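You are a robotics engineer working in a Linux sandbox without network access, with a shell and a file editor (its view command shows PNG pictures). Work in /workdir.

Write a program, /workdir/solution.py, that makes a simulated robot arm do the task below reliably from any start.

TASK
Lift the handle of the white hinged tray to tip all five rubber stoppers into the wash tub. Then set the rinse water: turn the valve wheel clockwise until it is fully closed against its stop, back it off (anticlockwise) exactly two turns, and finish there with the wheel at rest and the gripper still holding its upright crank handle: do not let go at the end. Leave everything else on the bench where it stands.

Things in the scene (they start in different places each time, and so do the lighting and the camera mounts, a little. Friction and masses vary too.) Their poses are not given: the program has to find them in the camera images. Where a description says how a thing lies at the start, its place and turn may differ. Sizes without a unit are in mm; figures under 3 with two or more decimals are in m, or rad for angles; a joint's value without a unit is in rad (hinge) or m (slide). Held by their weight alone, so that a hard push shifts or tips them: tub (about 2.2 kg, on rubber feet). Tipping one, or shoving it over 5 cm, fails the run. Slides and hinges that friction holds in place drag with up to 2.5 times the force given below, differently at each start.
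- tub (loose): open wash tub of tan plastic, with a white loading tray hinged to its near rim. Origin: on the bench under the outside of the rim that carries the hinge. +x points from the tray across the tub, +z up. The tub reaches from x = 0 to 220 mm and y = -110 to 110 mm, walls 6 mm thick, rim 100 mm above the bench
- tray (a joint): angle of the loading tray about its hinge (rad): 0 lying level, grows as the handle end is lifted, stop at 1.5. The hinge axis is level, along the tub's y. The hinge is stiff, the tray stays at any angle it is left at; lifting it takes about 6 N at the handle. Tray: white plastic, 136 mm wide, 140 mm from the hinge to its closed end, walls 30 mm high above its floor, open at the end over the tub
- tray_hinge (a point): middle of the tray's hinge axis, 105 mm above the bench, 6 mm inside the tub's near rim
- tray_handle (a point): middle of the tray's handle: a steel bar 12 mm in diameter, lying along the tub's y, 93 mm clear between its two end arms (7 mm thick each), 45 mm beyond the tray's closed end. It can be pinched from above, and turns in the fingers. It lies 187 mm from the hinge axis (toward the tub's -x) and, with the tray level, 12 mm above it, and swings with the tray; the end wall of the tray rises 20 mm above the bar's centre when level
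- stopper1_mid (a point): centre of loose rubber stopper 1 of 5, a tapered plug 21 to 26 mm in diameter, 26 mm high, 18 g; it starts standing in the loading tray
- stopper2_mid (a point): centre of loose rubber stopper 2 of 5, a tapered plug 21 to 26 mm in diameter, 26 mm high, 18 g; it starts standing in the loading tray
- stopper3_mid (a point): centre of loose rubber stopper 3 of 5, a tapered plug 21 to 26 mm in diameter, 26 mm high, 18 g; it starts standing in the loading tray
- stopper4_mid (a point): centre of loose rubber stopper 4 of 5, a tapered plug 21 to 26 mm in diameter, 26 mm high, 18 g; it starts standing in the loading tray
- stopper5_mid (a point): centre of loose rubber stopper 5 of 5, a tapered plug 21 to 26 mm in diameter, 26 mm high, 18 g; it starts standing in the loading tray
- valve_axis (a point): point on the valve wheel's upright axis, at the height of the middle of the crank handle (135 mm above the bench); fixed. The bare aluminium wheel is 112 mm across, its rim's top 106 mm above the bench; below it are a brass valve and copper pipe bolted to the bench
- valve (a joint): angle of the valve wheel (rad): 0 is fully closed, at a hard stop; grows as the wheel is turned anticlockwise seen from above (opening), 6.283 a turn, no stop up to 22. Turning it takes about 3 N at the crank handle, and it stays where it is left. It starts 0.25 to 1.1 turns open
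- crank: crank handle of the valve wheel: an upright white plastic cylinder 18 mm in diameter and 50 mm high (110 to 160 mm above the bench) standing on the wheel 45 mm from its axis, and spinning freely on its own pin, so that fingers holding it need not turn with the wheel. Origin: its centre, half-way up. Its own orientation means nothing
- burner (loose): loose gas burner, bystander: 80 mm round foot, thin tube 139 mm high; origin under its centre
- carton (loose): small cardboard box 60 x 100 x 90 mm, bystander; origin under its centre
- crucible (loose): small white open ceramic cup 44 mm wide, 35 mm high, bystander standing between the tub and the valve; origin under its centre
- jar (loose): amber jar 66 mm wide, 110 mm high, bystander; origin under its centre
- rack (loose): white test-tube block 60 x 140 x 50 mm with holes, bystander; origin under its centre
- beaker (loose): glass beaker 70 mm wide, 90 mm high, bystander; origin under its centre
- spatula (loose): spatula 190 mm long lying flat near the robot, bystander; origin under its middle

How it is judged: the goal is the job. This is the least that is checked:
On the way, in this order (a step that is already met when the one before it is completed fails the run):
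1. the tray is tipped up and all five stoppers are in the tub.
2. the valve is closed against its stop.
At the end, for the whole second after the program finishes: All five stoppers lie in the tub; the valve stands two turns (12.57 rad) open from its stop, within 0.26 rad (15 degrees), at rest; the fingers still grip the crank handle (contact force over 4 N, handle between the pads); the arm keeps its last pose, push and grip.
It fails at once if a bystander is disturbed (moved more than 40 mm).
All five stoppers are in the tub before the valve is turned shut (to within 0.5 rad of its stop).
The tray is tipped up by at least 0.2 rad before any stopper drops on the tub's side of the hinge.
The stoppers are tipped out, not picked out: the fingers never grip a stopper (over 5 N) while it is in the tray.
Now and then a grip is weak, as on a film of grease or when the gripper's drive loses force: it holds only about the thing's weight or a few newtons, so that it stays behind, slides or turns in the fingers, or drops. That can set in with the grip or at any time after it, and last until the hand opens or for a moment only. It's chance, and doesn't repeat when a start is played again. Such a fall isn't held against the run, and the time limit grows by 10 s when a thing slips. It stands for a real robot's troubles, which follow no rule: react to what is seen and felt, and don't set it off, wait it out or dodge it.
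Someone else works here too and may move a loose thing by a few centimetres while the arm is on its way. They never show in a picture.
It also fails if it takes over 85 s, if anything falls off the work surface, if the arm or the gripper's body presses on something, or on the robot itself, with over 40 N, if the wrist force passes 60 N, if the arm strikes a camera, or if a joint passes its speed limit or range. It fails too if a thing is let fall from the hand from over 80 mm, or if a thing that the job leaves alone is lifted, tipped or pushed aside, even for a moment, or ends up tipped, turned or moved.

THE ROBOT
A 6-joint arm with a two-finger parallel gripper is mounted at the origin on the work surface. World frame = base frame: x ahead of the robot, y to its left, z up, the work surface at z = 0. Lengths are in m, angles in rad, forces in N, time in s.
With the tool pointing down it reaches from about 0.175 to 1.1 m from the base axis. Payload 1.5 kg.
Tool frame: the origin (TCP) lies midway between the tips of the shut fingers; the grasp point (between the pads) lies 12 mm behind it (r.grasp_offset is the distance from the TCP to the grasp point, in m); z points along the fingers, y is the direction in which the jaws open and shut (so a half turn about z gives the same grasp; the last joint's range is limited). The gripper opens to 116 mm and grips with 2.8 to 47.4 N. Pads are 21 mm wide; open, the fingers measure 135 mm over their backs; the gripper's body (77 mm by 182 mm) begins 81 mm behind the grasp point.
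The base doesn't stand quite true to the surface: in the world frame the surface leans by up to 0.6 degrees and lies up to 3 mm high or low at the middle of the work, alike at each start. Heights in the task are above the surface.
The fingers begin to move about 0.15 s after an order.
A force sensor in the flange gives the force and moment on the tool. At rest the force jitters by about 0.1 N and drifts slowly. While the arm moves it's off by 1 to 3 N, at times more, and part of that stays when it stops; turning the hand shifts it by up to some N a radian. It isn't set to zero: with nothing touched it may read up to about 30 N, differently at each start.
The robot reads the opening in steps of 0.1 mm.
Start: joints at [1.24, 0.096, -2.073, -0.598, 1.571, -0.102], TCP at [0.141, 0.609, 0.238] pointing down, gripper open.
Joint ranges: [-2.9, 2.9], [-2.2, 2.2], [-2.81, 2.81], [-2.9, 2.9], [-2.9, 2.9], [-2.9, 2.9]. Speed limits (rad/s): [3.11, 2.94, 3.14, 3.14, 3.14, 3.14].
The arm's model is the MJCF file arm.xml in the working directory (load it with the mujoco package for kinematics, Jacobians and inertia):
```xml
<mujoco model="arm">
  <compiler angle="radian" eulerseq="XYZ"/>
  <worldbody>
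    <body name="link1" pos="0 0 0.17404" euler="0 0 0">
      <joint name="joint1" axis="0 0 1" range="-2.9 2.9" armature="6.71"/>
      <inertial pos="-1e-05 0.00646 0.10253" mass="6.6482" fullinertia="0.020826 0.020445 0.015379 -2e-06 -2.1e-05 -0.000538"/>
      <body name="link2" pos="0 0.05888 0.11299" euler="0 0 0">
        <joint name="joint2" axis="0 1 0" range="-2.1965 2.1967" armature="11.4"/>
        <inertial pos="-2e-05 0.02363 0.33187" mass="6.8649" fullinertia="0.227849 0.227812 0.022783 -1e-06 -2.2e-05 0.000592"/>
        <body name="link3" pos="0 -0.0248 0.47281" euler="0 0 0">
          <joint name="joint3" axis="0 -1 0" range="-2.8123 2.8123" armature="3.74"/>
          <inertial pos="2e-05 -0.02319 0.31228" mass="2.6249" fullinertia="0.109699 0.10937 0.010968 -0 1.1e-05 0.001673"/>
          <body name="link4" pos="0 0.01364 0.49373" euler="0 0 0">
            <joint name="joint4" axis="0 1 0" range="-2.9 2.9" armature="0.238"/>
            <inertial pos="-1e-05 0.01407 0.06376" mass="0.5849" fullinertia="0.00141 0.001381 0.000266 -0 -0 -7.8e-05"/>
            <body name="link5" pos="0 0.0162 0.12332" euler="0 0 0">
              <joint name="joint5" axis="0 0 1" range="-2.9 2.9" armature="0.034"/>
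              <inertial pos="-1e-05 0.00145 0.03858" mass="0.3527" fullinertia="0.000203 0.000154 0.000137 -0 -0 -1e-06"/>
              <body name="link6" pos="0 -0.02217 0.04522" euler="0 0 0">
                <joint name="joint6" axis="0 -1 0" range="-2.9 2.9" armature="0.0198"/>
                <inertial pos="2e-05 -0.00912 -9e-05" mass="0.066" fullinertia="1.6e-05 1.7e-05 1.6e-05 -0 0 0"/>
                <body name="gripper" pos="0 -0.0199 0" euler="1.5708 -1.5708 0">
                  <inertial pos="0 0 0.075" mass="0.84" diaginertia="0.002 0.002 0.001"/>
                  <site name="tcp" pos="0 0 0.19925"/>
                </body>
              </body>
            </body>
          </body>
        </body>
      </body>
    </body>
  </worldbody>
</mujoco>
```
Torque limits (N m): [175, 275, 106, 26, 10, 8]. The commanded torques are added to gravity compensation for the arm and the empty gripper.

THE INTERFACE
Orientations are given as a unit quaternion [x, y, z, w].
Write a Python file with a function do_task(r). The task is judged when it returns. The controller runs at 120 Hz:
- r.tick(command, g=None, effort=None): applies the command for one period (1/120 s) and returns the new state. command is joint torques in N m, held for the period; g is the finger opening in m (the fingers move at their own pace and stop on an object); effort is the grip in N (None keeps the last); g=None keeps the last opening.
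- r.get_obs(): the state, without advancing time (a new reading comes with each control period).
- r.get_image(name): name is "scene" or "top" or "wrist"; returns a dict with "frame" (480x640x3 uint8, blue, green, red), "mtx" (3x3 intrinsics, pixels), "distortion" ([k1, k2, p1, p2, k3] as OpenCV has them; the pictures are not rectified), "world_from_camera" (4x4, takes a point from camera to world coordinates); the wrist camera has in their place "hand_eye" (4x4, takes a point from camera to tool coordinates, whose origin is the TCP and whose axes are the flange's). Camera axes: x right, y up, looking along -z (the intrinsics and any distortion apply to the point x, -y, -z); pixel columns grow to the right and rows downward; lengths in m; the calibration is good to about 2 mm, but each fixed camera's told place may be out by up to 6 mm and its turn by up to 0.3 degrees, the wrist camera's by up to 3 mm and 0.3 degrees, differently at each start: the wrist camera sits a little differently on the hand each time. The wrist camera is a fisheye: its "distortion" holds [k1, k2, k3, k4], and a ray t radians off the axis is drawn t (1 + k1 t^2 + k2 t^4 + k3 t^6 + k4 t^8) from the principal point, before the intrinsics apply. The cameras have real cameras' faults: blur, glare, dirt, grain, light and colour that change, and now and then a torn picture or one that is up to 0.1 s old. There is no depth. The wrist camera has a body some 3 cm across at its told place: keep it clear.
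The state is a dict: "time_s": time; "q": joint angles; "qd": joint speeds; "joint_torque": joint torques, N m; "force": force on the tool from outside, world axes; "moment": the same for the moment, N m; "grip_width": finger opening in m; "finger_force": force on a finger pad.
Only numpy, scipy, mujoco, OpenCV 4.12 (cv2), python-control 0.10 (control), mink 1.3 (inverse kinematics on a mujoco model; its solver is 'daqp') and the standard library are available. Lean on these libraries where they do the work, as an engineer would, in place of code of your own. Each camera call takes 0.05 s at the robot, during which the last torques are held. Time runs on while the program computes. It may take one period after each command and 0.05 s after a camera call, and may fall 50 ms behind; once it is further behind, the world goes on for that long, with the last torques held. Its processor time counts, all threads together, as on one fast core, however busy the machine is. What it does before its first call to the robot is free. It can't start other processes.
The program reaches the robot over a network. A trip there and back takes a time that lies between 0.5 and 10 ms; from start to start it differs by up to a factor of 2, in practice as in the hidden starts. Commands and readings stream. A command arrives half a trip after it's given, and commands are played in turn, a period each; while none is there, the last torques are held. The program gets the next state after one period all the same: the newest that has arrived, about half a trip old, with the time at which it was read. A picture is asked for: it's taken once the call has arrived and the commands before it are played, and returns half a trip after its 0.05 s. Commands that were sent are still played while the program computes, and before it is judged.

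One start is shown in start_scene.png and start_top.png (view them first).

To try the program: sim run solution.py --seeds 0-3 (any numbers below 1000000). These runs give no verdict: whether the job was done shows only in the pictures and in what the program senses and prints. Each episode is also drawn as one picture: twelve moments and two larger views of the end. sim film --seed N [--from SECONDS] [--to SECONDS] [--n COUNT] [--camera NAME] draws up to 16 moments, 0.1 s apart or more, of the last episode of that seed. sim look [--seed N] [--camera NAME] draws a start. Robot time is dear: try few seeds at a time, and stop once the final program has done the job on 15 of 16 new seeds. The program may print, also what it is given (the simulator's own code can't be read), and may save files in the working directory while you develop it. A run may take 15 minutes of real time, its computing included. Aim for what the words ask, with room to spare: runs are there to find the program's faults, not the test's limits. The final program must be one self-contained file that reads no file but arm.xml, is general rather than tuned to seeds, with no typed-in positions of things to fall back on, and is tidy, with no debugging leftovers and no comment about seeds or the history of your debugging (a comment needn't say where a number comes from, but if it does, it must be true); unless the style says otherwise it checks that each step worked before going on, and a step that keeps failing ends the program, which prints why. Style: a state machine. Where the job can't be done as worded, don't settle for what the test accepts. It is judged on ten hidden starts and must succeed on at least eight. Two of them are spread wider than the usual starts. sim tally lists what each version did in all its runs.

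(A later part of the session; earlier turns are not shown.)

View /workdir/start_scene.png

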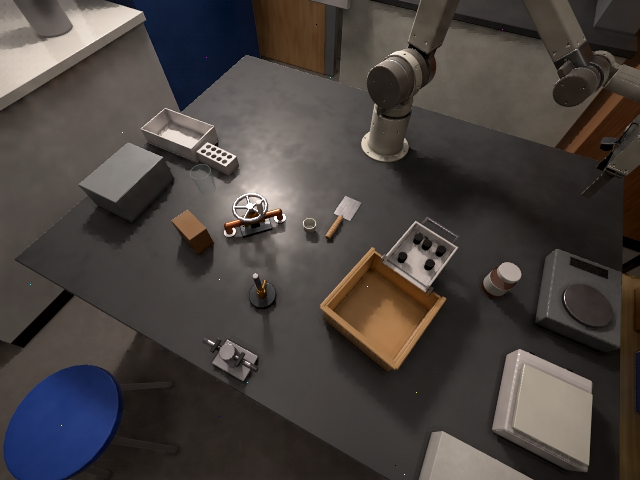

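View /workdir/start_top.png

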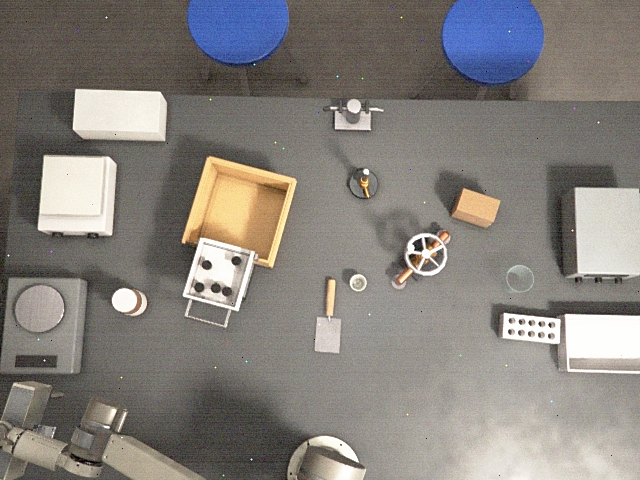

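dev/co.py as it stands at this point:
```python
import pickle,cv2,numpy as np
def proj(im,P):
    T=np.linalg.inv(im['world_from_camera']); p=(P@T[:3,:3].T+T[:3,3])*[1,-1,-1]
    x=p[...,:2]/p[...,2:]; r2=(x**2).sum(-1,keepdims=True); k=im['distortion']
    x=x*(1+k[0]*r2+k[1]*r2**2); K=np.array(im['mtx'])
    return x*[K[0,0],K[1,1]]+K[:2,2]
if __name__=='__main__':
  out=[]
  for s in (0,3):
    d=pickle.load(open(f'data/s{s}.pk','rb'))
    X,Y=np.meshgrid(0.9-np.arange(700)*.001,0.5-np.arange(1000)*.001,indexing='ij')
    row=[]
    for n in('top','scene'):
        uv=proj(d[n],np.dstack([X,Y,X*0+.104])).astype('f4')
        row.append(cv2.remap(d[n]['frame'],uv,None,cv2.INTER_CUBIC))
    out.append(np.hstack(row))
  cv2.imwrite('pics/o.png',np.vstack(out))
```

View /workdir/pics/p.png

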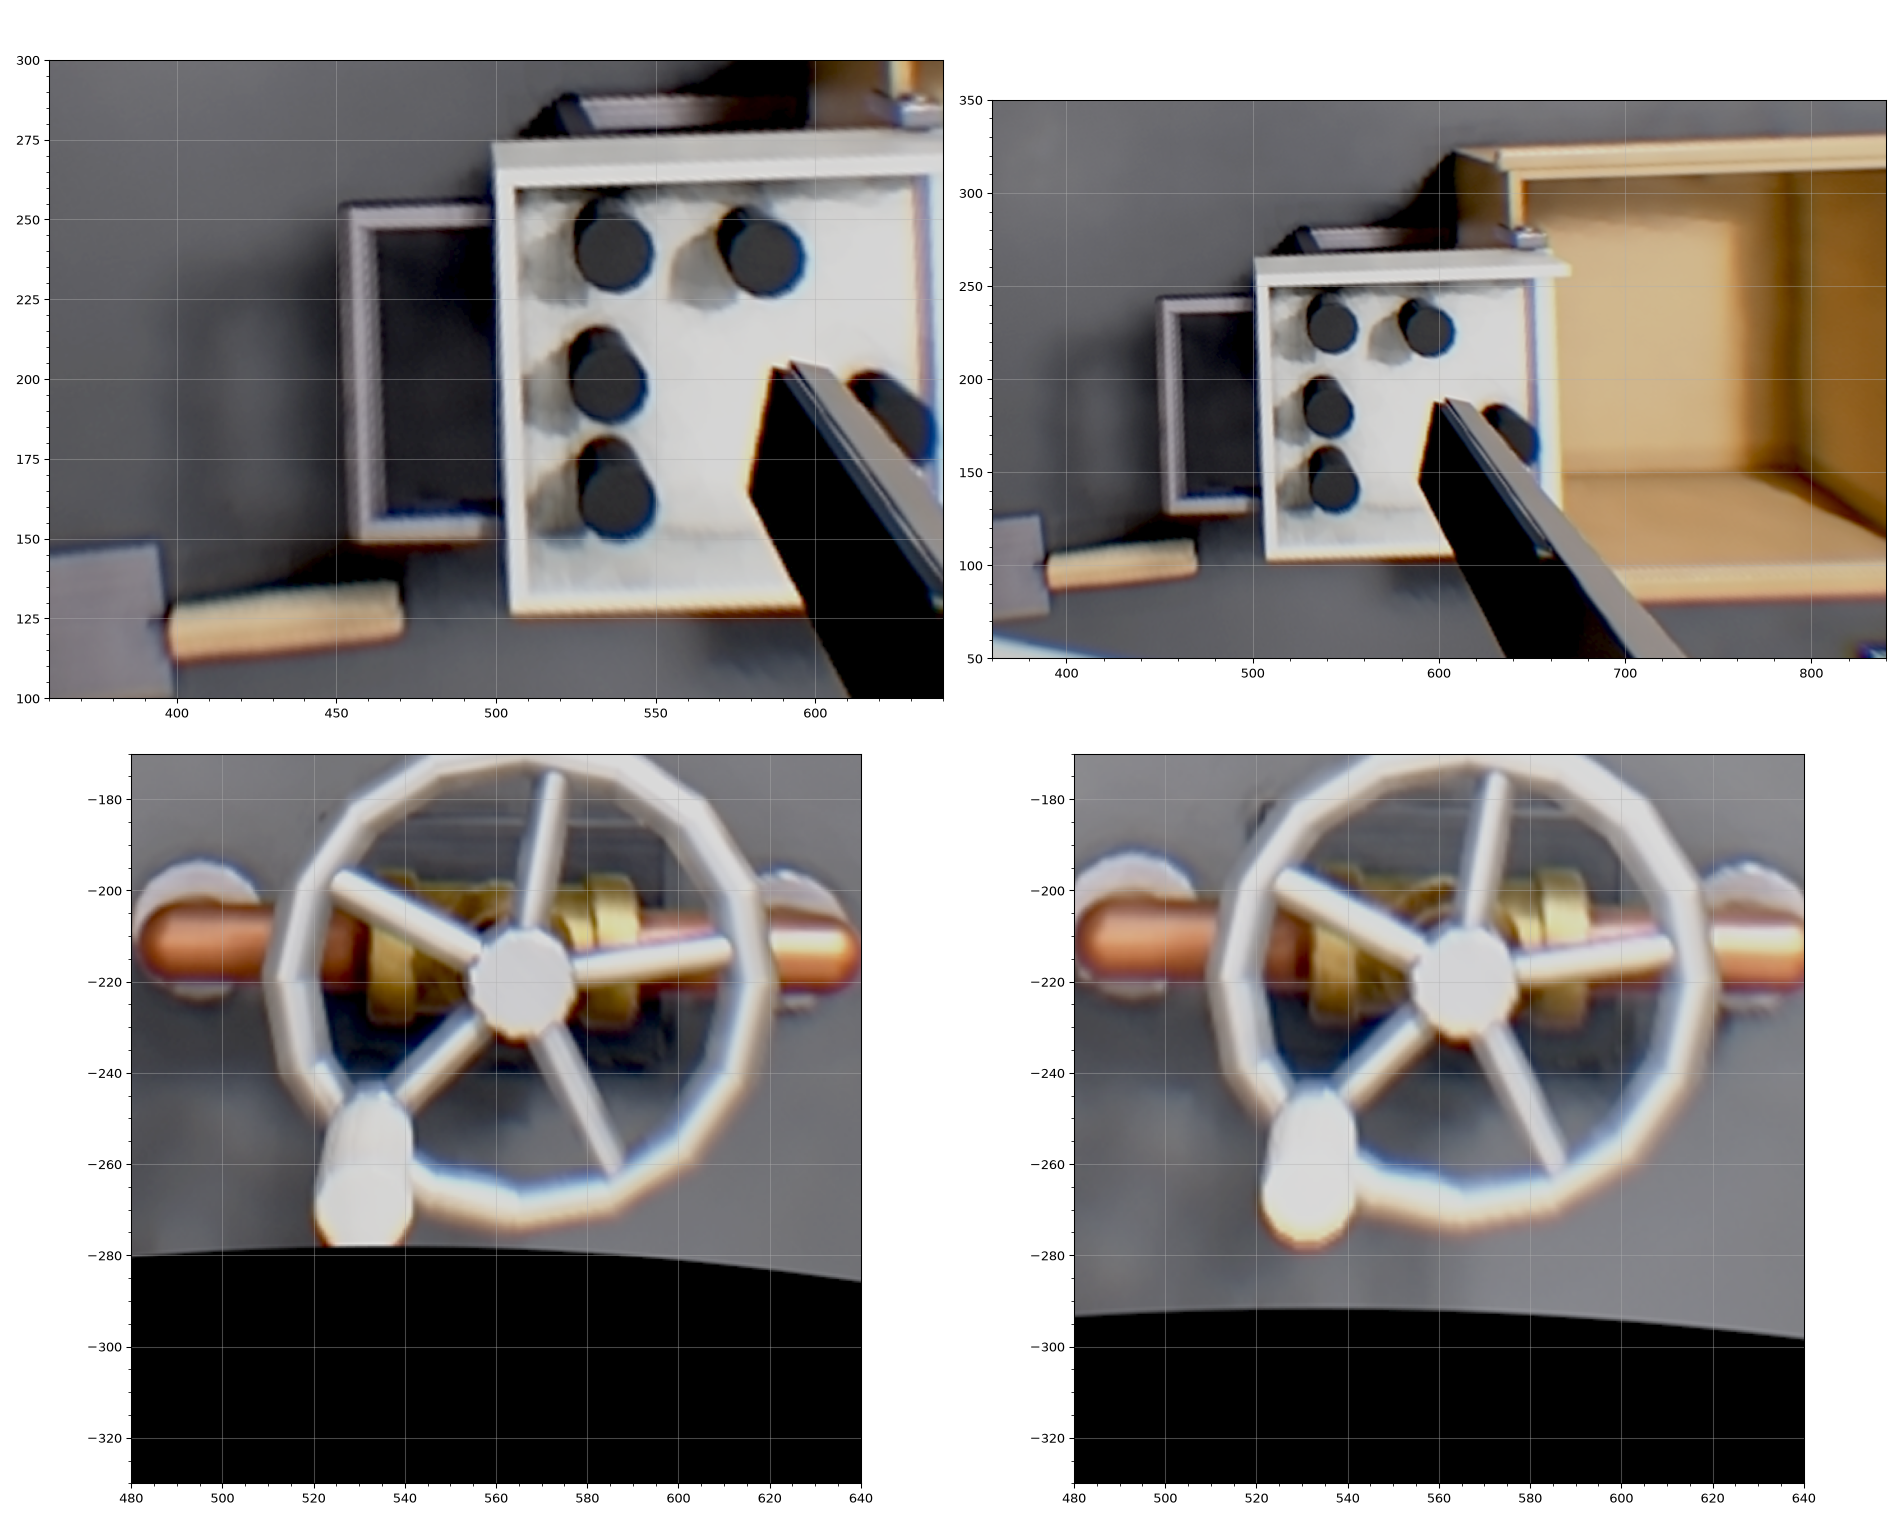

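```bash
cd /workdir; cat > dev/part1.py <<'E'
"""Tip the stoppers into the wash tub, then set the valve two turns open.

Things are found by matching edge models to the pictures: roughly with the two
fixed cameras, finely with the wrist camera. The arm tracks tool-down poses by
computed torque and yields to the measured force while it holds a handle.
`Job` is the state machine.
"""
from collections import Counter, deque

import cv2
import mink
import mujoco
import numpy as np
from scipy.optimize import minimize

cv2.setNumThreads(1)

DT = 1 / 120
TURN = 2 * np.pi
UP = np.array([0.0, 0.0, 1.0])

# Tub and tray, in the tub's frame. The bar is given relative to the hinge.
HINGE = np.array([0.006, 0.0, 0.105])
BAR = np.array([-0.187, 0.0, 0.012])
BAR_DIAMETER = 0.012

# Valve wheel.
WHEEL_HEIGHT = 0.1005
CRANK_RADIUS = 0.045
CRANK_DIAMETER = 0.018
CRANK_TOP = 0.160
SPOKE_STEP = TURN / 5


def rot_z(angle):
    c, s = np.cos(angle), np.sin(angle)
    return np.array([[c, -s, 0], [s, c, 0], [0, 0, 1]])


def rot_y(angle):
    c, s = np.cos(angle), np.sin(angle)
    return np.array([[c, 0, s], [0, 1, 0], [-s, 0, c]])


def heading(angle):
    return np.array([np.cos(angle), np.sin(angle), 0.0])


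def wrap(angle):
    return (angle + np.pi) % TURN - np.pi


def unit(v):
    return v / np.linalg.norm(v, axis=-1, keepdims=True)


# ---------------------------------------------------------------- edge models
# A model has one row per edge sample: point (3), tangent (3) and a signed
# radius, which moves the sample out to the silhouette of a round rod.

def line(a, b, step=0.006):
    a, b = np.array(a, float), np.array(b, float)
    n = max(2, round(np.linalg.norm(b - a) / step))
    points = a + (np.arange(n)[:, None] + 0.5) / n * (b - a)
    return np.c_[points, np.tile(unit(b - a), (n, 1)), np.zeros(n)]


def circle(centre, radius, n):
    a = np.arange(n) * TURN / n
    c, s, zero = np.cos(a), np.sin(a), np.zeros(n)
    return np.c_[centre + radius * np.c_[c, s, zero], -s, c, zero, zero]


def rod(axis, radius):
    return np.vstack([np.c_[axis[:, :6], np.full(len(axis), side * radius)]
                      for side in (-1, 1)])


def moved(model, rotation, shift):
    return np.c_[model[:, :3] @ rotation.T + shift, model[:, 3:6] @ rotation.T, model[:, 6]]


RIM_EDGES = np.vstack(
    [line((0.01, y, 0.1), (0.21, y, 0.1), 0.012) for y in (-0.118, -0.104, 0.104, 0.118)]
    + [line((x, -0.1, 0.1), (x, 0.1, 0.1), 0.012) for x in (0.214, 0.228)])
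TRAY_EDGES = np.vstack(
    [line((-0.138, y, 0.032), (0.0, y, 0.032)) for y in (-0.069, -0.064, 0.064, 0.069)]
    + [line((x, -0.064, 0.032), (x, 0.064, 0.032), 0.004) for x in (-0.143, -0.138)]
    + [rod(line(BAR - (0, 0.045, 0), BAR + (0, 0.045, 0), 0.004), BAR_DIAMETER / 2)]
    + [rod(line(BAR + (0.007, y, 0), BAR + (0.04, y, 0), 0.004), 0.0035) for y in (-0.05, 0.05)])
WHEEL_EDGES = np.vstack(
    [rod(circle(WHEEL_HEIGHT * UP, 0.0497, 48), 0.0055), circle(0.108 * UP, 0.0115, 12)]
    + [moved(rod(line((0.014, 0, WHEEL_HEIGHT), (0.042, 0, WHEEL_HEIGHT), 0.004), 0.004),
             rot_z(k * SPOKE_STEP), 0) for k in range(5)])
CRANK_EDGES = np.vstack([
    circle(np.array([CRANK_RADIUS, 0, CRANK_TOP]), CRANK_DIAMETER / 2, 24),
    rod(line((CRANK_RADIUS, 0, 0.112), (CRANK_RADIUS, 0, CRANK_TOP), 0.006), CRANK_DIAMETER / 2)])


def tub_model(pose):
    """pose: x, y, z, yaw of the tub, and the tray's angle."""
    tray = moved(TRAY_EDGES, rot_y(pose[4]), HINGE)
    return moved(np.vstack([RIM_EDGES, tray]), rot_z(pose[3]), pose[:3])


def wheel_model(pose):
    """pose: x, y, z of the bench under the axis, and the bearing of a spoke."""
    return moved(WHEEL_EDGES, rot_z(pose[3]), pose[:3])


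def crank_model(pose):
    return moved(CRANK_EDGES, rot_z(pose[3]), pose[:3])


def on_tray(pose, points):
    """World position of points given relative to the hinge of the level tray."""
    return (points @ rot_y(pose[4]).T + HINGE) @ rot_z(pose[3]).T + pose[:3]


# --------------------------------------------------------------------- vision

def edge_field(image, blur, valid, power):
    """Edge direction at each pixel as (cos, sin) of twice the gradient's angle.

    The length saturates with contrast (fully at power 1), so that matching
    depends little on exposure, and not at all on which side is brighter.
    """
    image = cv2.GaussianBlur(image, (0, 0), blur)
    gx, gy = cv2.Sobel(image, -1, 1, 0), cv2.Sobel(image, -1, 0, 1)
    channel_sum = np.ones((1, 3), np.float32)
    xx, yy, xy = (cv2.transform(p, channel_sum) for p in (gx * gx, gy * gy, gx * gy))
    energy = xx + yy
    floor = 6 * np.median(energy[::3, ::3][valid[::3, ::3]]) + 100
    weight = valid * np.float32(floor ** (power - 1)) / (energy + floor) ** power
    return np.dstack([(xx - yy) * weight, 2 * xy * weight]).astype(np.float32)


def edge_weights(tangents):
    """The value edge_field has on a clear edge running along each 2-D tangent."""
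    tx, ty = unit(tangents).T
    return np.c_[ty * ty - tx * tx, -2 * tx * ty]


class View:
    """A picture with its camera's geometry. `tool` (4x4) is for the wrist camera."""

    def __init__(self, shot, tool=None, opening=0.0):
        self.image = shot["frame"].astype(np.float32)
        self.mtx = np.asarray(shot["mtx"], float)
        self.distortion = np.asarray(shot["distortion"], float)
        self.fisheye = tool is not None
        pose = tool @ shot["hand_eye"] if self.fisheye else np.asarray(shot["world_from_camera"])
        self.eye = pose[:3, 3]
        self.axes = pose[:3, :3] * (1, -1, -1)
        self.clear = np.ones(self.image.shape[:2], np.uint8)
        self._fields = {}
        if self.fisheye:
            self._mask_gripper(tool, opening)

    def _mask_gripper(self, tool, opening):
        def pixels(points):
            return self.project(np.array(points) @ tool[:3, :3].T + tool[:3, 3]).astype(np.int32)

        for side in (-1, 1):
            finger = [(x, side * (opening / 2 + y), z) for x in (-0.014, 0.014)
                      for y in (-0.003, 0.014) for z in (-0.09, 0.003)]
            cv2.fillConvexPoly(self.clear, cv2.convexHull(pixels(finger)), 0)
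        body = pixels([(0.034, y, -0.095) for y in np.linspace(-0.1, 0.1, 15)])
        height = self.clear.shape[0]
        cv2.fillPoly(self.clear, [np.vstack([body, (body[-1, 0], height), (body[0, 0], height)])], 0)

    def project(self, points):
        p = (points - self.eye) @ self.axes
        k = self.distortion
        if self.fisheye:
            r = np.hypot(p[..., :1], p[..., 1:2]) + 1e-12
            t = np.arctan2(r, p[..., 2:])
            t2 = t * t
            xy = p[..., :2] / r * t * (1 + t2 * (k[0] + t2 * (k[1] + t2 * (k[2] + t2 * k[3]))))
        else:
            xy = p[..., :2] / p[..., 2:]
            r2 = (xy * xy).sum(-1, keepdims=True)
            xy = (xy * (1 + r2 * (k[0] + r2 * (k[1] + r2 * k[4])) + 2 * xy @ k[[3, 2], None])
                  + r2 * k[[3, 2]])
        return xy * self.mtx.diagonal()[:2] + self.mtx[:2, 2]

    def rectify(self, grid):
        """The picture resampled at a grid of world points, and where that is valid."""
        pixels = self.project(grid).astype(np.float32)
        smooth = cv2.GaussianBlur(self.image, (0, 0), 1.0 if self.fisheye else 0.4)
        image = cv2.remap(smooth, pixels, None, cv2.INTER_LINEAR, borderMode=cv2.BORDER_REPLICATE)
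        return image, cv2.remap(self.clear, pixels, None, cv2.INTER_NEAREST) > 0

    def outline(self, model):
        points, tangents = model[:, :3], model[:, 3:6]
        return points + model[:, 6:] * unit(np.cross(tangents, points - self.eye))

    def match(self, model, blur=1.2):
        """How strongly the picture shows a model's edges; about 0 for clutter."""
        if blur not in self._fields:
            self._fields[blur] = edge_field(self.image, blur, self.clear > 0, 0.85)
        points = self.outline(model)
        here, ahead = self.project(np.stack([points, points + 1e-3 * model[:, 3:6]]))
        field = cv2.remap(self._fields[blur], here[None].astype(np.float32), None, cv2.INTER_LINEAR)
        return float((field[0] * edge_weights(ahead - here)).sum() / len(model))


def search(views, model, yaws, low, high, cell, slack=0):
    """Best (x, y, yaw) of a model within a box on the bench, by exhaustive matching.

    Each view is rectified at the heights of the model's edges. The views may
    disagree by `slack` cells.
    """
    margin = int(np.hypot(model[:, 0], model[:, 1]).max() / cell) + 8
    nx, ny = np.ceil((np.array(high) - low) / cell).astype(int)
    x, y = np.meshgrid(low[0] + cell * np.arange(-margin, nx + margin),
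                       low[1] + cell * np.arange(-margin, ny + margin))
    levels, level_of = np.unique(np.round(model[:, 2] / 0.02), return_inverse=True)
    heights = [model[level_of == i, 2].mean() for i in range(len(levels))]
    total = np.zeros((len(yaws), ny, nx), np.float32)
    for view in views:
        fields = []
        for height in heights:
            image, valid = view.rectify(np.dstack([x, y, np.full_like(x, height)]))
            fields.append(cv2.split(edge_field(image, 0.7, valid, 1.0)))
        for i, yaw in enumerate(yaws):
            turned = moved(model, rot_z(yaw), 0)
            flat = turned[:, :2] + turned[:, 6:] * turned[:, [4, 3]] * (1, -1)
            cells = np.round(flat / cell).astype(int) + margin
            score = np.zeros((ny, nx), np.float32)
            for (u, v), level, weights in zip(cells, level_of, edge_weights(turned[:, 3:5])):
                for field, weight in zip(fields[level], weights):
                    cv2.scaleAdd(field[v:v + ny, u:u + nx], weight, score, score)
            total[i] += cv2.dilate(score, np.ones((2 * slack + 1,) * 2, np.uint8))
    i, v, u = np.unravel_index(total.argmax(), total.shape)
    return low[0] + u * cell, low[1] + v * cell, yaws[i]


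def refine(view, model_at, pose, steps):
    """Polish a pose, given the size of a first step in each value (0: fixed)."""
    pose, steps = np.array(pose, float), np.array(steps)
    basis = np.diag(steps)[steps > 0]
    n = len(basis)
    for blur, size in ((2.5, 1.0), (1.2, 0.4)):
        best = minimize(lambda d: -view.match(model_at(pose + d @ basis), blur), np.zeros(n),
                        method="Nelder-Mead",
                        options=dict(initial_simplex=size * np.vstack([np.zeros(n), np.eye(n)]),
                                     xatol=0.05, fatol=0.002, maxfev=160))
        pose = pose + best.x @ basis
    return pose, -best.fun


LEVEL_TUB = tub_model(np.zeros(5))
SPOKE_YAWS = np.arange(8) * SPOKE_STEP / 8


def survey(views):
    """Rough poses of tub and wheel, anywhere on the bench ahead of the robot."""
    low, high = (0.25, -0.6), (0.9, 0.6)
    x, y, yaw = search(views, LEVEL_TUB[::2], np.arange(-0.9, 0.91, 0.05), low, high, 0.004, 2)
    tub = np.array([x, y, 0.0, yaw, 0.0])
    x, y, yaw = search(views, WHEEL_EDGES, SPOKE_YAWS, low, high, 0.003, 3)
    return tub, np.array([x, y, 0.0, yaw])
E
cat > dev/t1.py <<'E'
import sys,pickle,time;sys.path.insert(0,'dev')
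from part1 import *
def draw(v,models,im=None):
    im=v.image.astype('u1').copy() if im is None else im
    for m in models:
        for u in v.project(v.outline(m)): cv2.circle(im,tuple(np.round(u).astype(int)),0,(0,0,255),-1)
    return im
if __name__=='__main__':
  out=[]
  for s in range(24):
    d=pickle.load(open(f'data/s{s}.pk','rb'));V=[View(d[n]) for n in('top','scene')]
    t=time.process_time();tub,wh=survey(V);t=time.process_time()-t
    r=[survey([v]) for v in V]
    print(s,round(t,2),tub.round(3),wh.round(3),[(np.round(1e3*np.linalg.norm((a-tub)[:2])).item(),np.round(1e3*np.linalg.norm((b-wh)[:2])).item()) for a,b in r])
    out.append(draw(V[0],[tub_model(tub),wheel_model(wh)])[100:340,110:530])
  cv2.imwrite('pics/o.png',np.vstack([np.hstack(out[i*4:i*4+4]) for i in range(6)]))
E
OMP_NUM_THREADS=1 OPENBLAS_NUM_THREADS=1 python dev/t1.py
```

View /workdir/pics/o.png

```text
0 0.42 [0.61 0.34 0.   0.2  0.  ] [ 0.538 -0.378  0.     1.1  ] [(0.0, 9.0), (11.0, 9.0)]
1 0.45 [ 0.598  0.068  0.    -0.1    0.   ] [ 0.475 -0.24   0.     1.1  ] [(0.0, 0.0), (16.0, 15.0)]
2 0.43 [ 0.61   0.184  0.    -0.2    0.   ] [ 0.661 -0.177  0.     0.785] [(4.0, 3.0), (12.0, 12.0)]
3 0.46 [ 0.546  0.292  0.    -0.2    0.   ] [ 0.523 -0.138  0.     0.157] [(0.0, 0.0), (8.0, 3.0)]
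4 0.41 [0.63 0.2  0.   0.05 0.  ] [ 0.559 -0.228  0.     0.157] [(8.0, 6.0), (0.0, 3.0)]
5 0.42 [ 0.602  0.268  0.    -0.1    0.   ] [ 0.589 -0.165  0.     0.785] [(4.0, 0.0), (4.0, 3.0)]
6 0.44 [ 0.63   0.248  0.    -0.05   0.   ] [ 0.565 -0.249  0.     0.628] [(11.0, 4.0), (0.0, 0.0)]
7 0.44 [ 0.574  0.32   0.    -0.15   0.   ] [ 0.427 -0.144  0.     0.314] [(4.0, 0.0), (8.0, 6.0)]
8 0.45 [0.61  0.048 0.    0.15  0.   ] [ 0.592 -0.198  0.     1.1  ] [(4.0, 3.0), (12.0, 12.0)]
9 0.43 [0.558 0.332 0.    0.15  0.   ] [ 0.625 -0.276  0.     0.471] [(0.0, 3.0), (0.0, 0.0)]
10 0.43 [ 0.646  0.156  0.    -0.2    0.   ] [ 0.499 -0.363  0.     0.314] [(6.0, 6.0), (0.0, 0.0)]
11 0.45 [ 0.546  0.336  0.    -0.15   0.   ] [ 0.418 -0.366  0.     0.   ] [(0.0, 3.0), (6.0, 6.0)]
12 0.42 [ 0.618  0.272  0.    -0.25   0.   ] [ 0.565 -0.294  0.     0.   ] [(4.0, 3.0), (0.0, 3.0)]
13 0.46 [ 0.558  0.18   0.    -0.1    0.   ] [ 0.478 -0.222  0.     0.628] [(0.0, 0.0), (8.0, 12.0)]
14 0.4 [ 0.634  0.236  0.    -0.15   0.   ] [ 0.634 -0.225  0.     0.   ] [(0.0, 0.0), (0.0, 0.0)]
15 0.41 [ 0.654  0.188  0.    -0.1    0.   ] [ 0.565 -0.285  0.     0.785] [(0.0, 0.0), (4.0, 0.0)]
16 0.39 [0.594 0.132 0.    0.05  0.   ] [ 0.631 -0.321  0.     0.   ] [(4.0, 12.0), (8.0, 9.0)]
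17 0.39 [ 0.618  0.176  0.    -0.2    0.   ] [ 0.484 -0.27   0.     0.785] [(12.0, 12.0), (0.0, 0.0)]
18 0.42 [0.606 0.024 0.    0.    0.   ] [ 0.544 -0.393  0.     0.942] [(0.0, 0.0), (16.0, 15.0)]
19 0.42 [ 0.55   0.252  0.    -0.2    0.   ] [ 0.61  -0.219  0.     0.785] [(0.0, 0.0), (0.0, 0.0)]
20 0.43 [ 0.582  0.124  0.    -0.2    0.   ] [ 0.499 -0.141  0.     0.314] [(0.0, 0.0), (14.0, 17.0)]
21 0.43 [0.578 0.236 0.    0.    0.   ] [ 0.466 -0.339  0.     0.   ] [(4.0, 3.0), (0.0, 3.0)]
22 0.42 [ 0.678  0.192  0.    -0.2    0.   ] [ 0.508 -0.168  0.     0.785] [(12.0, 6.0), (8.0, 6.0)]
23 0.41 [0.61  0.128 0.    0.05  0.   ] [ 0.646 -0.249  0.     0.471] [(4.0, 3.0), (4.0, 6.0)]
```

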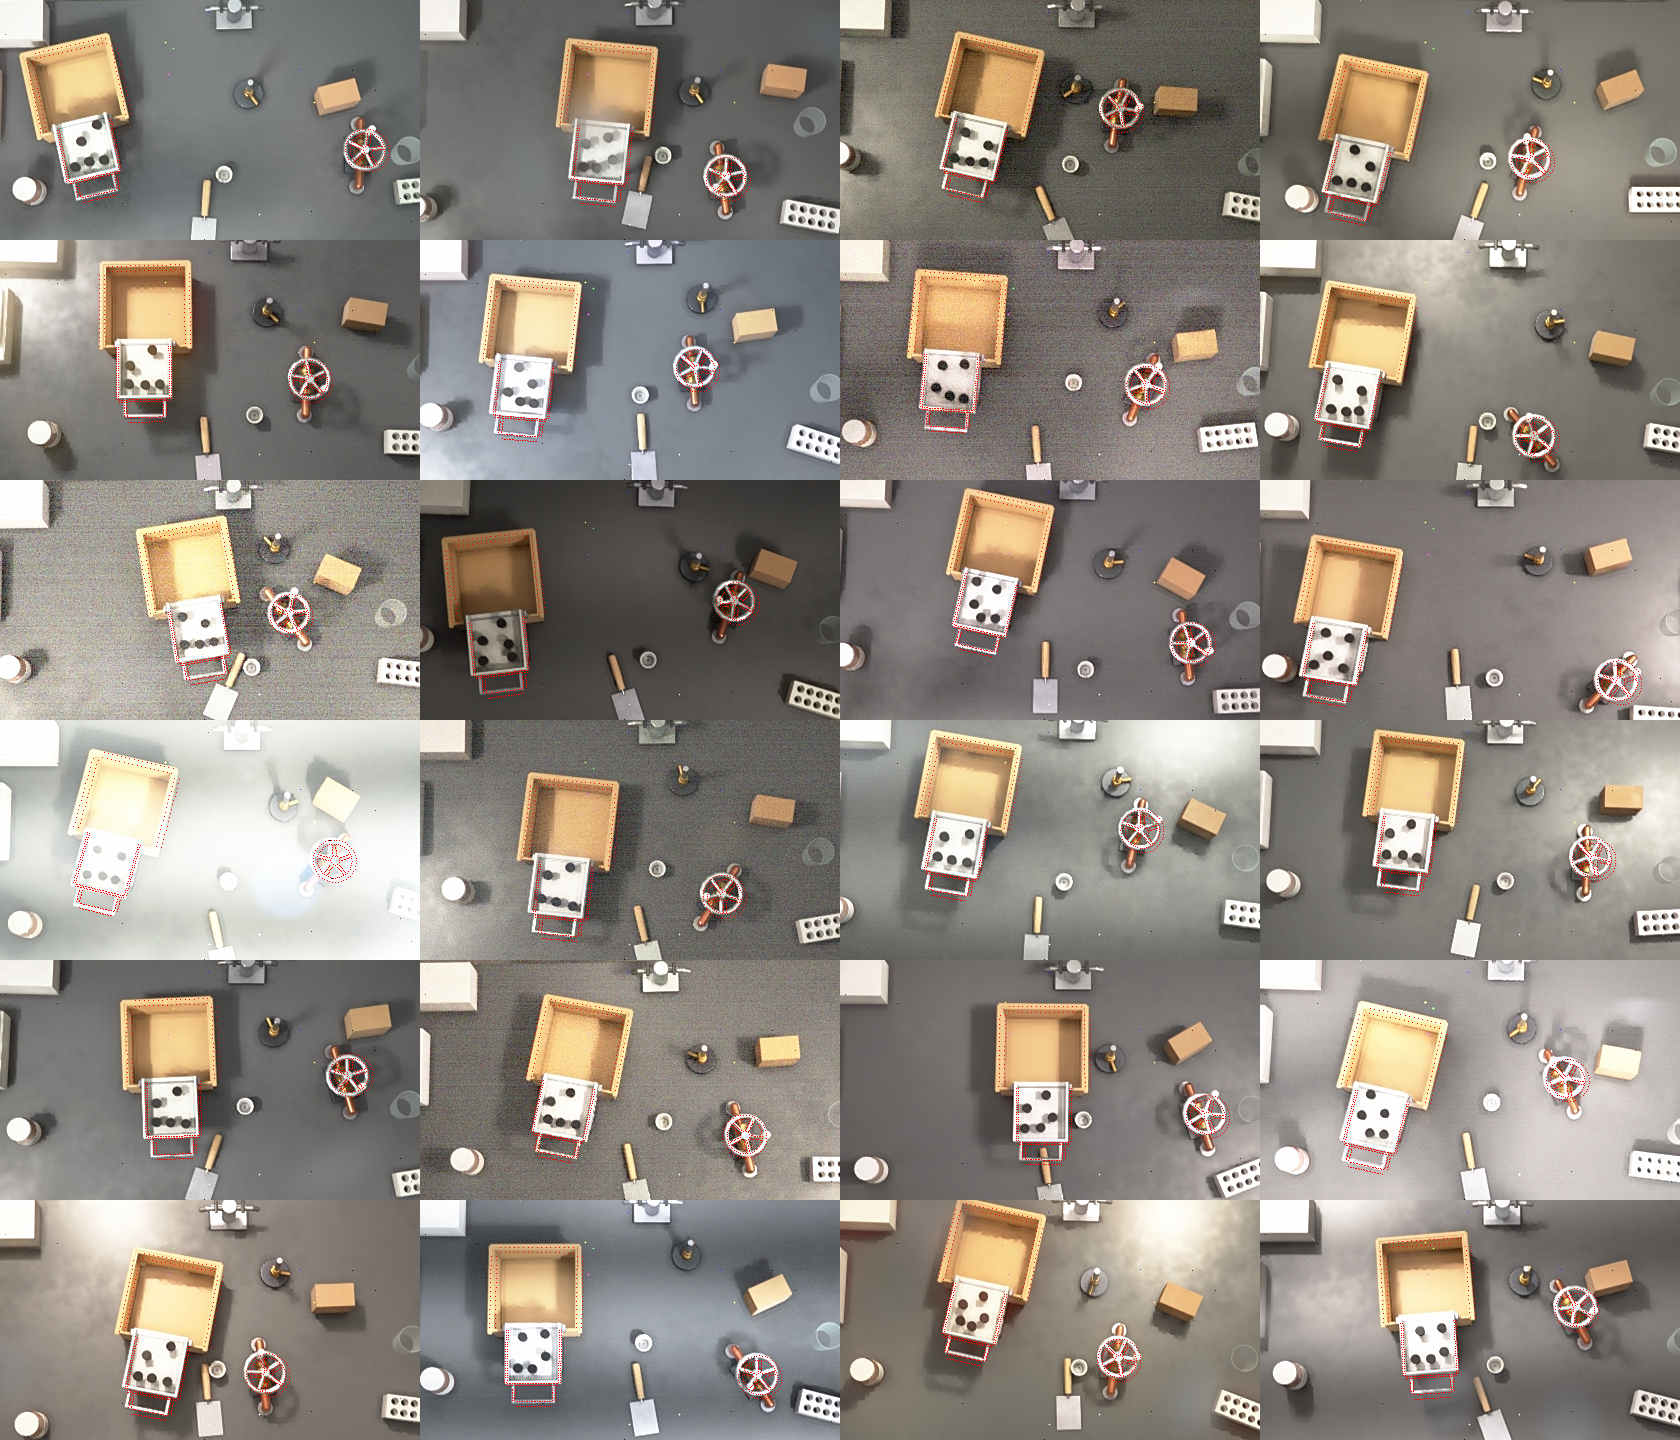

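```bash
cd /workdir; python - <<'E'
s=open('dev/part1.py').read()
s=s.replace("""            total[i] += cv2.dilate(score, np.ones((2 * slack + 1,) * 2, np.uint8))
""","""            window = (2 * slack + 1,) * 2
            total[i] += cv2.blur(cv2.dilate(score, np.ones(window, np.uint8)), window)
""")
open('dev/part1.py','w').write(s)
E
cat > dev/part2.py <<'E'


def locate_tub(view, guess):
    """Tub pose and match score from a wrist picture; the tub may have been moved."""
    pose = np.array(guess)
    if pose[4] < 0.1:
        level = tub_model(pose * (0, 0, 1, 0, 1))
        yaws = pose[3] + np.arange(-0.3, 0.31, 0.025)
        pose[[0, 1, 3]] = search([view], level, yaws, pose[:2] - 0.08, pose[:2] + 0.08, 0.002)
        return refine(view, tub_model, pose, (0.002, 0.002, 0.003, 0.01, 0))
    tilts = [np.r_[pose[:4], tilt] for tilt in pose[4] + np.arange(-0.3, 0.15, 0.01)]
    pose = max(tilts, key=lambda p: view.match(tub_model(p), 2.5))
    return refine(view, tub_model, pose, (0.002, 0.002, 0, 0.01, 0.015))


def locate_wheel(view, guess, reach):
    """Wheel pose and match score from a wrist picture, for any one of the spokes."""
    x, y, yaw = search([view], moved(WHEEL_EDGES, np.eye(3), guess[2] * UP),
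                       np.arange(16) * SPOKE_STEP / 16, guess[:2] - reach, guess[:2] + reach, 0.0015)
    return refine(view, wheel_model, (x, y, guess[2], yaw), (0.0015, 0.0015, 0.004, 0.03))


def nearest_spoke(spoke, bearing):
    """The bearing, not wrapped, of the spoke that is closest to `bearing`."""
    return spoke + SPOKE_STEP * np.round((bearing - spoke) / SPOKE_STEP)


def crank_scores(view, wheel):
    """How well the crank is seen on each spoke, counting from the wheel pose's own."""
    return np.array([refine(view, crank_model, wheel + (0, 0, 0, k * SPOKE_STEP),
                            (0, 0, 0, 0.02))[1] for k in range(5)])


# ------------------------------------------------------------------------ arm

class Failure(Exception):
    """The job cannot go on."""


class Arm:
    """Tracks tool-down poses: a TCP position and the bearing of the tool's x axis."""

    BANDWIDTH = np.array([22.0, 22.0, 24.0, 30.0, 36.0, 30.0])
    DRY_FRICTION = np.array([9.6, 14.0, 7.4, 1.7, 0.5, 0.49])
    VISCOUS_FRICTION = np.array([8.0, 14.0, 6.7, 0.6, 0.3, 0.33])
    TORQUE_LIMIT = np.array([175, 275, 106, 26, 10, 8])

    def __init__(self, robot):
        self.robot = robot
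        self.model = mujoco.MjModel.from_xml_path("arm.xml")
        self.model.opt.gravity[:] = 0
        self.data = mujoco.MjData(self.model)
        self.ik = mink.Configuration(self.model)
        self.ik_task = mink.FrameTask("tcp", "site", 1.0, 1.0)
        self.obs = robot.get_obs()
        self.friction = self.DRY_FRICTION.copy()
        self.opening = self.effort = None
        self.force_zero = self.obs["force"].copy()
        self.force = np.zeros(3)
        self.recent_forces = deque([self.force_zero], maxlen=18)
        tool = self.tool()
        self.position, self.yaw = tool[:3, 3], np.arctan2(tool[1, 0], tool[0, 0])
        self.ik.update(self.obs["q"])
        self.q_ref = self._solve(self.position, self.yaw)
        self.qd_ref, self.qdd_ref, self.integral = np.zeros((3, 6))

    def tool(self):
        """Measured tool pose (4x4)."""
        self.data.qpos[:] = self.obs["q"]
        mujoco.mj_kinematics(self.model, self.data)
        pose = np.eye(4)
        pose[:3, :3] = self.data.site("tcp").xmat.reshape(3, 3)
        pose[:3, 3] = self.data.site("tcp").xpos
        return pose

    def _solve(self, position, yaw):
        rotation = mink.SO3.from_matrix(rot_z(yaw) * (1, -1, -1))
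        self.ik_task.set_target(mink.SE3.from_rotation_and_translation(rotation, position))
        for _ in range(2):
            self.ik.integrate_inplace(mink.solve_ik(self.ik, [self.ik_task], 1.0, "daqp", 1e-8), 1.0)
        return self.ik.q

    def _send(self, torque):
        self.obs = self.robot.tick(np.clip(torque, -self.TORQUE_LIMIT, self.TORQUE_LIMIT),
                                   self.opening, self.effort)
        self.recent_forces.append(self.obs["force"].copy())
        self.force += 0.3 * (self.obs["force"] - self.force_zero - self.force)

    def step(self, position):
        """One period of computed-torque control, learning the joints' dry friction."""
        q = self._solve(position, self.yaw)
        qd = (q - self.q_ref) / DT
        self.qdd_ref += 0.5 * (np.clip((qd - self.qd_ref) / DT, -6, 6) - self.qdd_ref)
        error, rate_error = self.q_ref - self.obs["q"], qd - self.obs["qd"]
        self.position, self.q_ref, self.qd_ref = position, q, qd

        w = self.BANDWIDTH
        sliding = np.tanh((qd + 5 * error) / 0.01)
        self.integral = np.clip(self.integral + 0.15 * w ** 3 * error * DT, -0.02 * w * w, 0.02 * w * w)
        self.data.qpos[:], self.data.qvel[:] = self.obs["q"], qd
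        self.data.qacc[:] = self.qdd_ref + w * w * error + 1.5 * w * rate_error + self.integral
        mujoco.mj_inverse(self.model, self.data)
        self._send(self.data.qfrc_inverse + self.friction * sliding + self.VISCOUS_FRICTION * qd)

    def hold(self, seconds):
        for _ in range(round(seconds / DT)):
            self.step(self.position)

    def move(self, target, yaw=None, speed=0.3, max_force=None):
        """Straight minimum-jerk move. Stops and returns False on touching something."""
        start, start_yaw = self.position, self.yaw
        swing = 0.0 if yaw is None else yaw - start_yaw
        distance = np.linalg.norm(target - start)
        seconds = max(distance / speed, abs(swing) / 1.1, 2.2 * np.sqrt(distance), 0.25)
        for u in np.linspace(0, 1, round(seconds / DT) + 1)[1:]:
            s = u ** 3 * (10 - 15 * u + 6 * u * u)
            self.yaw = start_yaw + s * swing
            self.step(start + s * (target - start))
            if max_force and np.linalg.norm(self.force) > max_force:
                return False
        return True

    def rise(self, height):
        if self.position[2] < height:
            self.move(np.r_[self.position[:2], height])

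    def tare(self):
        self.hold(0.2)
        self.force_zero = np.mean(self.recent_forces, axis=0)
        self.force[:] = 0

    def give(self):
        """This period's step (m) of yielding to the force on the tool."""
        felt = self.force - np.clip(self.force, -1.0, 1.0)
        return np.clip(0.0025 * felt, -0.04, 0.04) * DT

    def comply(self, seconds):
        for _ in range(round(seconds / DT)):
            self.step(self.position + self.give())

    def open(self, width):
        self.opening = width
        for _ in range(round(1.5 / DT)):
            self.step(self.position)
            if abs(self.obs["grip_width"] - width) < 0.002:
                return
        raise Failure("the fingers do not open")

    def grip(self, width, effort):
        """Shut the fingers, yielding to the thing; True if they hold one this wide."""
        self.opening, self.effort = 0.0, effort
        for _ in range(15):
            self.comply(0.1)
            if self.holds(width):
                break
        self.comply(0.3)
        return self.holds(width)

    def holds(self, width):
        return (abs(self.obs["grip_width"] - width) < 0.003
                and self.obs["finger_force"] > 0.4 * self.effort)

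    def look(self, camera="wrist"):
        """Median of three pictures. Joint friction holds the arm still meanwhile."""
        self.hold(0.2)
        self.integral[:] = 0
        self._send(np.zeros(6))
        shots = [self.robot.get_image(camera) for _ in range(3)]
        a, b, c = (shot["frame"] for shot in shots)
        frame = np.maximum(np.minimum(a, b), np.minimum(np.maximum(a, b), c))
        self.obs = self.robot.get_obs()
        return View(dict(shots[-1], frame=frame), self.tool() if camera == "wrist" else None,
                    self.obs["grip_width"])


# -------------------------------------------------------------- state machine

BAR_OPENING, BAR_EFFORT = 0.040, 24.0
BAR_DEPTH = 0.020            # fingertips below the bar's centre
TIP_ANGLE, TIP_SPEED = 1.3, 0.32
CRANK_OPENING, CRANK_EFFORT = 0.050, 32.0
CRANK_GRIP_HEIGHT = 0.124    # fingertips above the bench
WHEEL_VIEW_HEIGHT = 0.24
TRAVEL_HEIGHT = 0.35         # clear of the raised tray
STOP_FORCE = 16.0            # about twice the stiffest wheel's drag
MIN_MATCH = 0.25
MAX_TRIES = 4


class Job:
    """Each state is a method that does one step, checks it and returns the next state."""

    def __init__(self, robot):
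        self.arm = Arm(robot)
        self.setbacks = Counter()
        self.tub = None          # x, y, z, yaw, tray angle
        self.wheel = None        # x, y, z, bearing of the crank (not wrapped)
        self.stop = None         # bearing of the crank with the valve shut
        self.tip_angle = TIP_ANGLE

    def run(self):
        state = self.survey
        while state:
            state = state()

    def report(self, text):
        print(f"{self.arm.obs['time_s']:5.1f} s  {text}")

    def retry(self, why, state):
        self.setbacks[why] += 1
        if self.setbacks[why] >= MAX_TRIES:
            raise Failure(f"{why} ({MAX_TRIES} times)")
        self.report(f"{why}; trying again")
        return state

    def survey(self):
        self.tub, self.wheel = survey([self.arm.look("top"), self.arm.look("scene")])
        return self.find_handle

    # The tray.

    def bar_grip(self):
        """TCP position and yaw that pinch the tray's handle."""
        return on_tray(self.tub, BAR) - BAR_DEPTH * UP, self.tub[3] + np.pi / 2

    def see_tub(self):
        """Update the tub's pose. Returns how far the handle moved, None if not seen."""
        pose, score = locate_tub(self.arm.look(), self.tub)
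        if score < MIN_MATCH:
            return None
        shift = np.linalg.norm(on_tray(pose, BAR) - on_tray(self.tub, BAR))
        self.tub = pose
        return shift

    def find_handle(self):
        arm = self.arm
        grip, yaw = self.bar_grip()
        arm.opening = BAR_OPENING
        arm.move(grip + 0.13 * UP + 0.03 * heading(self.tub[3]) - 0.06 * heading(yaw), yaw)
        if self.see_tub() is None:
            return self.retry("tray not seen", self.survey)
        return self.grip_handle

    def grip_handle(self):
        arm = self.arm
        grip, yaw = self.bar_grip()
        arm.move(grip + 0.06 * UP, yaw)
        shift = self.see_tub()
        if shift is None:
            return self.retry("tray not seen", self.find_handle)
        if shift > 0.008:
            return self.retry("handle not where expected", self.grip_handle)
        grip, yaw = self.bar_grip()
        arm.tare()
        arrived = arm.move(grip, yaw, speed=0.06, max_force=8.0)
        shift = self.see_tub() if arrived else None
        if shift is not None and shift < 0.008:
            arm.tare()
            if arm.grip(BAR_DIAMETER, BAR_EFFORT):
                return self.tip_tray
        self.let_go_of_handle()
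        return self.retry("no hold on the handle", self.grip_handle)

    def let_go_of_handle(self):
        self.arm.open(BAR_OPENING)
        self.arm.rise(self.arm.position[2] + 0.05)

    def tip_tray(self):
        arm, speed = self.arm, 0.0
        offset = arm.position - on_tray(self.tub, BAR)
        hinge = on_tray(self.tub, np.zeros(3))
        while self.tub[4] < self.tip_angle:
            speed = min(speed + 0.8 * DT, TIP_SPEED, 0.03 + np.sqrt(1.2 * (self.tip_angle - self.tub[4])))
            self.tub[4] += speed * DT
            bar = on_tray(self.tub, BAR)
            along = unit(np.cross(heading(self.tub[3] + np.pi / 2), bar - hinge))
            give = arm.give()
            offset += give - (give @ along) * along
            arm.step(bar + offset)
            if not arm.holds(BAR_DIAMETER) or np.linalg.norm(arm.force) > 35:
                self.let_go_of_handle()
                return self.retry("handle slipped or jammed", self.grip_handle)
        arm.comply(0.5)
        self.let_go_of_handle()
        return self.check_stoppers

    def check_stoppers(self):
        arm = self.arm
        arm.rise(TRAVEL_HEIGHT)
        arm.move(np.r_[self.tub[:2], TRAVEL_HEIGHT] + rot_z(self.tub[3]) @ (0.11, -0.06, 0))
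        self.see_tub()
        return self.find_wheel

    # The valve.

    def valve_yaw(self):
        """Hand yaw with the narrow side toward the raised tray and the camera away."""
        return self.tub[3] - np.pi / 2

    def view_point(self, yaw, height=WHEEL_VIEW_HEIGHT):
        return np.r_[self.wheel[:2], height] - 0.03 * heading(yaw)

    def find_wheel(self):
        """Look with the hand both ways round, which cancels the camera's mounting error."""
        arm, poses, votes = self.arm, [], np.zeros(5)
        arm.opening = CRANK_OPENING
        arm.move(self.view_point(arm.yaw, TRAVEL_HEIGHT))
        for yaw in (self.valve_yaw() + np.pi, self.valve_yaw()):
            arm.move(self.view_point(yaw), yaw)
            view = arm.look()
            pose, score = locate_wheel(view, self.wheel, 0.04)
            if score < MIN_MATCH:
                return self.retry("valve wheel not seen", self.find_wheel)
            if poses:
                pose[3] = nearest_spoke(pose[3], poses[0][3])
            poses.append(pose)
            votes += crank_scores(view, pose)
        self.wheel = np.mean(poses, axis=0) + (0, 0, 0, votes.argmax() * SPOKE_STEP)
        print(np.round(poses, 4), votes.round(2))
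        return self.grip_crank

    def crank_point(self):
        return self.wheel[:3] + CRANK_RADIUS * heading(self.wheel[3]) + CRANK_GRIP_HEIGHT * UP

    def see_wheel(self):
        """Update the wheel's bearing, known to within half a spoke. False if not seen."""
        pose, score = locate_wheel(self.arm.look(), self.wheel, 0.012)
        print('seen', pose.round(4), round(score, 2), round(nearest_spoke(pose[3], self.wheel[3]) - self.wheel[3], 3))
        if score >= MIN_MATCH:
            self.wheel[3] = nearest_spoke(pose[3], self.wheel[3])
        return score >= MIN_MATCH

    def find_crank(self):
        """After losing the crank: let go, and see where it stayed."""
        arm = self.arm
        arm.open(CRANK_OPENING)
        arm.rise(CRANK_TOP + 0.03)
        arm.move(self.view_point(arm.yaw))
        view = arm.look()
        pose, score = locate_wheel(view, self.wheel, 0.012)
        if score < MIN_MATCH:
            return self.retry("valve wheel not seen", self.find_crank)
        bearing = pose[3] + crank_scores(view, pose).argmax() * SPOKE_STEP
        self.wheel[3] += wrap(bearing - self.wheel[3])
        return self.grip_crank

    def grip_crank(self):
        arm = self.arm
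        arm.move(self.crank_point() + 0.06 * UP)
        arm.tare()
        if arm.move(self.crank_point(), speed=0.06, max_force=8.0):
            arm.tare()
            if arm.grip(CRANK_DIAMETER, CRANK_EFFORT):
                return self.close_valve if self.stop is None else self.back_off
        return self.retry("no hold on the crank", self.find_crank)

    def crank(self, angle, top_speed):
        """Turn the wheel by `angle`. Returns "done", "blocked" or "slipped"."""
        arm, speed, blocked = self.arm, 0.0, 0.0
        sense, goal = np.sign(angle), self.wheel[3] + angle
        offset = arm.position - self.crank_point()
        while (left := sense * (goal - self.wheel[3])) > 0:
            along = sense * heading(self.wheel[3] + np.pi / 2)
            drag = -arm.force @ along
            speed = min(speed + 3.0 * DT, top_speed, 0.03 + np.sqrt(4.0 * left),
                        0.2 * (STOP_FORCE + 3 - drag))
            self.wheel[3] += sense * speed * DT
            give = arm.give()
            offset += give - (give @ along) * along
            arm.step(self.crank_point() + offset)
            if not arm.holds(CRANK_DIAMETER):
                return "slipped"
            blocked = blocked + DT if drag > STOP_FORCE else 0.0
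            if blocked > 0.3:
                return "blocked"
        return "done"

    def close_valve(self):
        outcome = self.crank(-2 * TURN, 1.1)
        if outcome == "slipped":
            return self.retry("crank slipped", self.find_crank)
        if outcome == "done":
            raise Failure("the valve does not reach its stop")
        self.arm.comply(0.6)
        if not self.see_wheel():
            return self.retry("valve wheel not seen", self.find_crank)
        self.stop = self.wheel[3]
        self.report("valve closed against its stop")
        return self.back_off

    def back_off(self):
        outcome = self.crank(self.stop + 2 * TURN - self.wheel[3], 1.5)
        if outcome != "done":
            return self.retry(f"crank {outcome}", self.find_crank)
        return self.check_valve

    def check_valve(self):
        arm = self.arm
        arm.comply(0.4)
        if not self.see_wheel():
            return self.retry("valve wheel not seen", self.find_crank)
        opened = self.wheel[3] - self.stop
        if abs(opened - 2 * TURN) > 0.05:
            return self.retry("valve not at two turns", self.back_off)
        arm.hold(0.2)
        if not arm.holds(CRANK_DIAMETER):
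            return self.retry("crank slipped", self.find_crank)
        self.report(f"done: valve {opened / TURN:.3f} turns open, "
                    f"crank held with {arm.obs['finger_force']:.0f} N")
        return None


def do_task(r):
    job = Job(r)
    try:
        job.run()
    except Failure as failure:
        job.arm.hold(0.3)
        job.report(f"giving up: {failure}")
E
cat > dev/hook.py <<'E'


import pickle as _pk, zlib as _z
_L, _V, _S = [], [], []
_send0, _look0, _do0, _init0 = Arm._send, Arm.look, do_task, View.__init__
def _send(s, tau):
    _send0(s, tau); o = s.obs
    _L.append(np.r_[o['time_s'], o['q'], o['qd'], s.q_ref, tau, s.force, o['grip_width'], o['finger_force'], s.position, s.tool()[:3, 3], s.friction])
Arm._send = _send
_job = []
def _init(s, shot, tool=None, opening=0.0):
    _init0(s, shot, tool, opening); j = _job[0]
    _V.append(dict(shot=shot, tool=tool, opening=opening, t=j.arm.obs['time_s'], state=_S[-1][1], tub=None if j.tub is None else j.tub.copy(), wheel=None if j.wheel is None else j.wheel.copy()))
View.__init__ = _init
def _run(s):
    _job.append(s); state = s.survey
    while state:
        _S.append((s.arm.obs['time_s'], state.__name__)); state = state()
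Job.run = _run
def do_task(r):
    try: _do0(r)
    finally:
        name = 'r%08x' % _z.crc32(_V[0]['shot']['world_from_camera'].tobytes())
        print('LOG', name, [(round(t, 1), n) for t, n in _S])
        _pk.dump((np.array(_L), _V, _S), open(f'data/{name}.pk', 'wb'))
E
cat > dev/go.sh <<'E'
cd /workdir; cat dev/part1.py dev/part2.py > solution.py; cat solution.py dev/hook.py $2 > dev/logged.py; sim run dev/logged.py --seeds $1 | tee -a data/runs.txt
E
sh dev/go.sh 3
```

```text
seed 3: ran (43.66 s, 1.58 s of it while the program computed)
  peaks (forces smoothed over 0.04 s; joint_speed as a share of its limit): {'wrist_N': 21.15, 'joint_speed': 0.67}
  printed:
      6.9 s  no hold on the handle; trying again
      7.5 s  handle not where expected; trying again
    [[ 0.5656 -0.219  -0.0031  0.1231]
     [ 0.566  -0.2176 -0.0039  0.1616]] [-0.21  0.17 -0.59  2.51  0.22]
    seen [ 0.5641 -0.2182  0.0008 -0.0443] 0.86 0.121
     32.4 s  valve closed against its stop
    seen [ 0.5631 -0.218  -0.0027 -0.0466] 0.92 -0.002
     42.4 s  done: valve 2.000 turns open, crank held with 32 N
    LOG r7e7e3cc9 [(0.0, 'survey'), (0.7, 'find_handle'), (3.5, 'grip_handle'), (6.9, 'grip_handle'), (7.5, 'grip_handle'), (11.1, 'tip_tray'), (16.9, 'check_stoppers'), (18.5, 'find_wheel'), (24.4, 'grip_crank'), (27.3, 'close_valve'), (32.4, 'back_off'), (41.4, 'check_valve')]
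seed 3 drawn, picture: /workdir/pics/film_26_3.png
1 run
```

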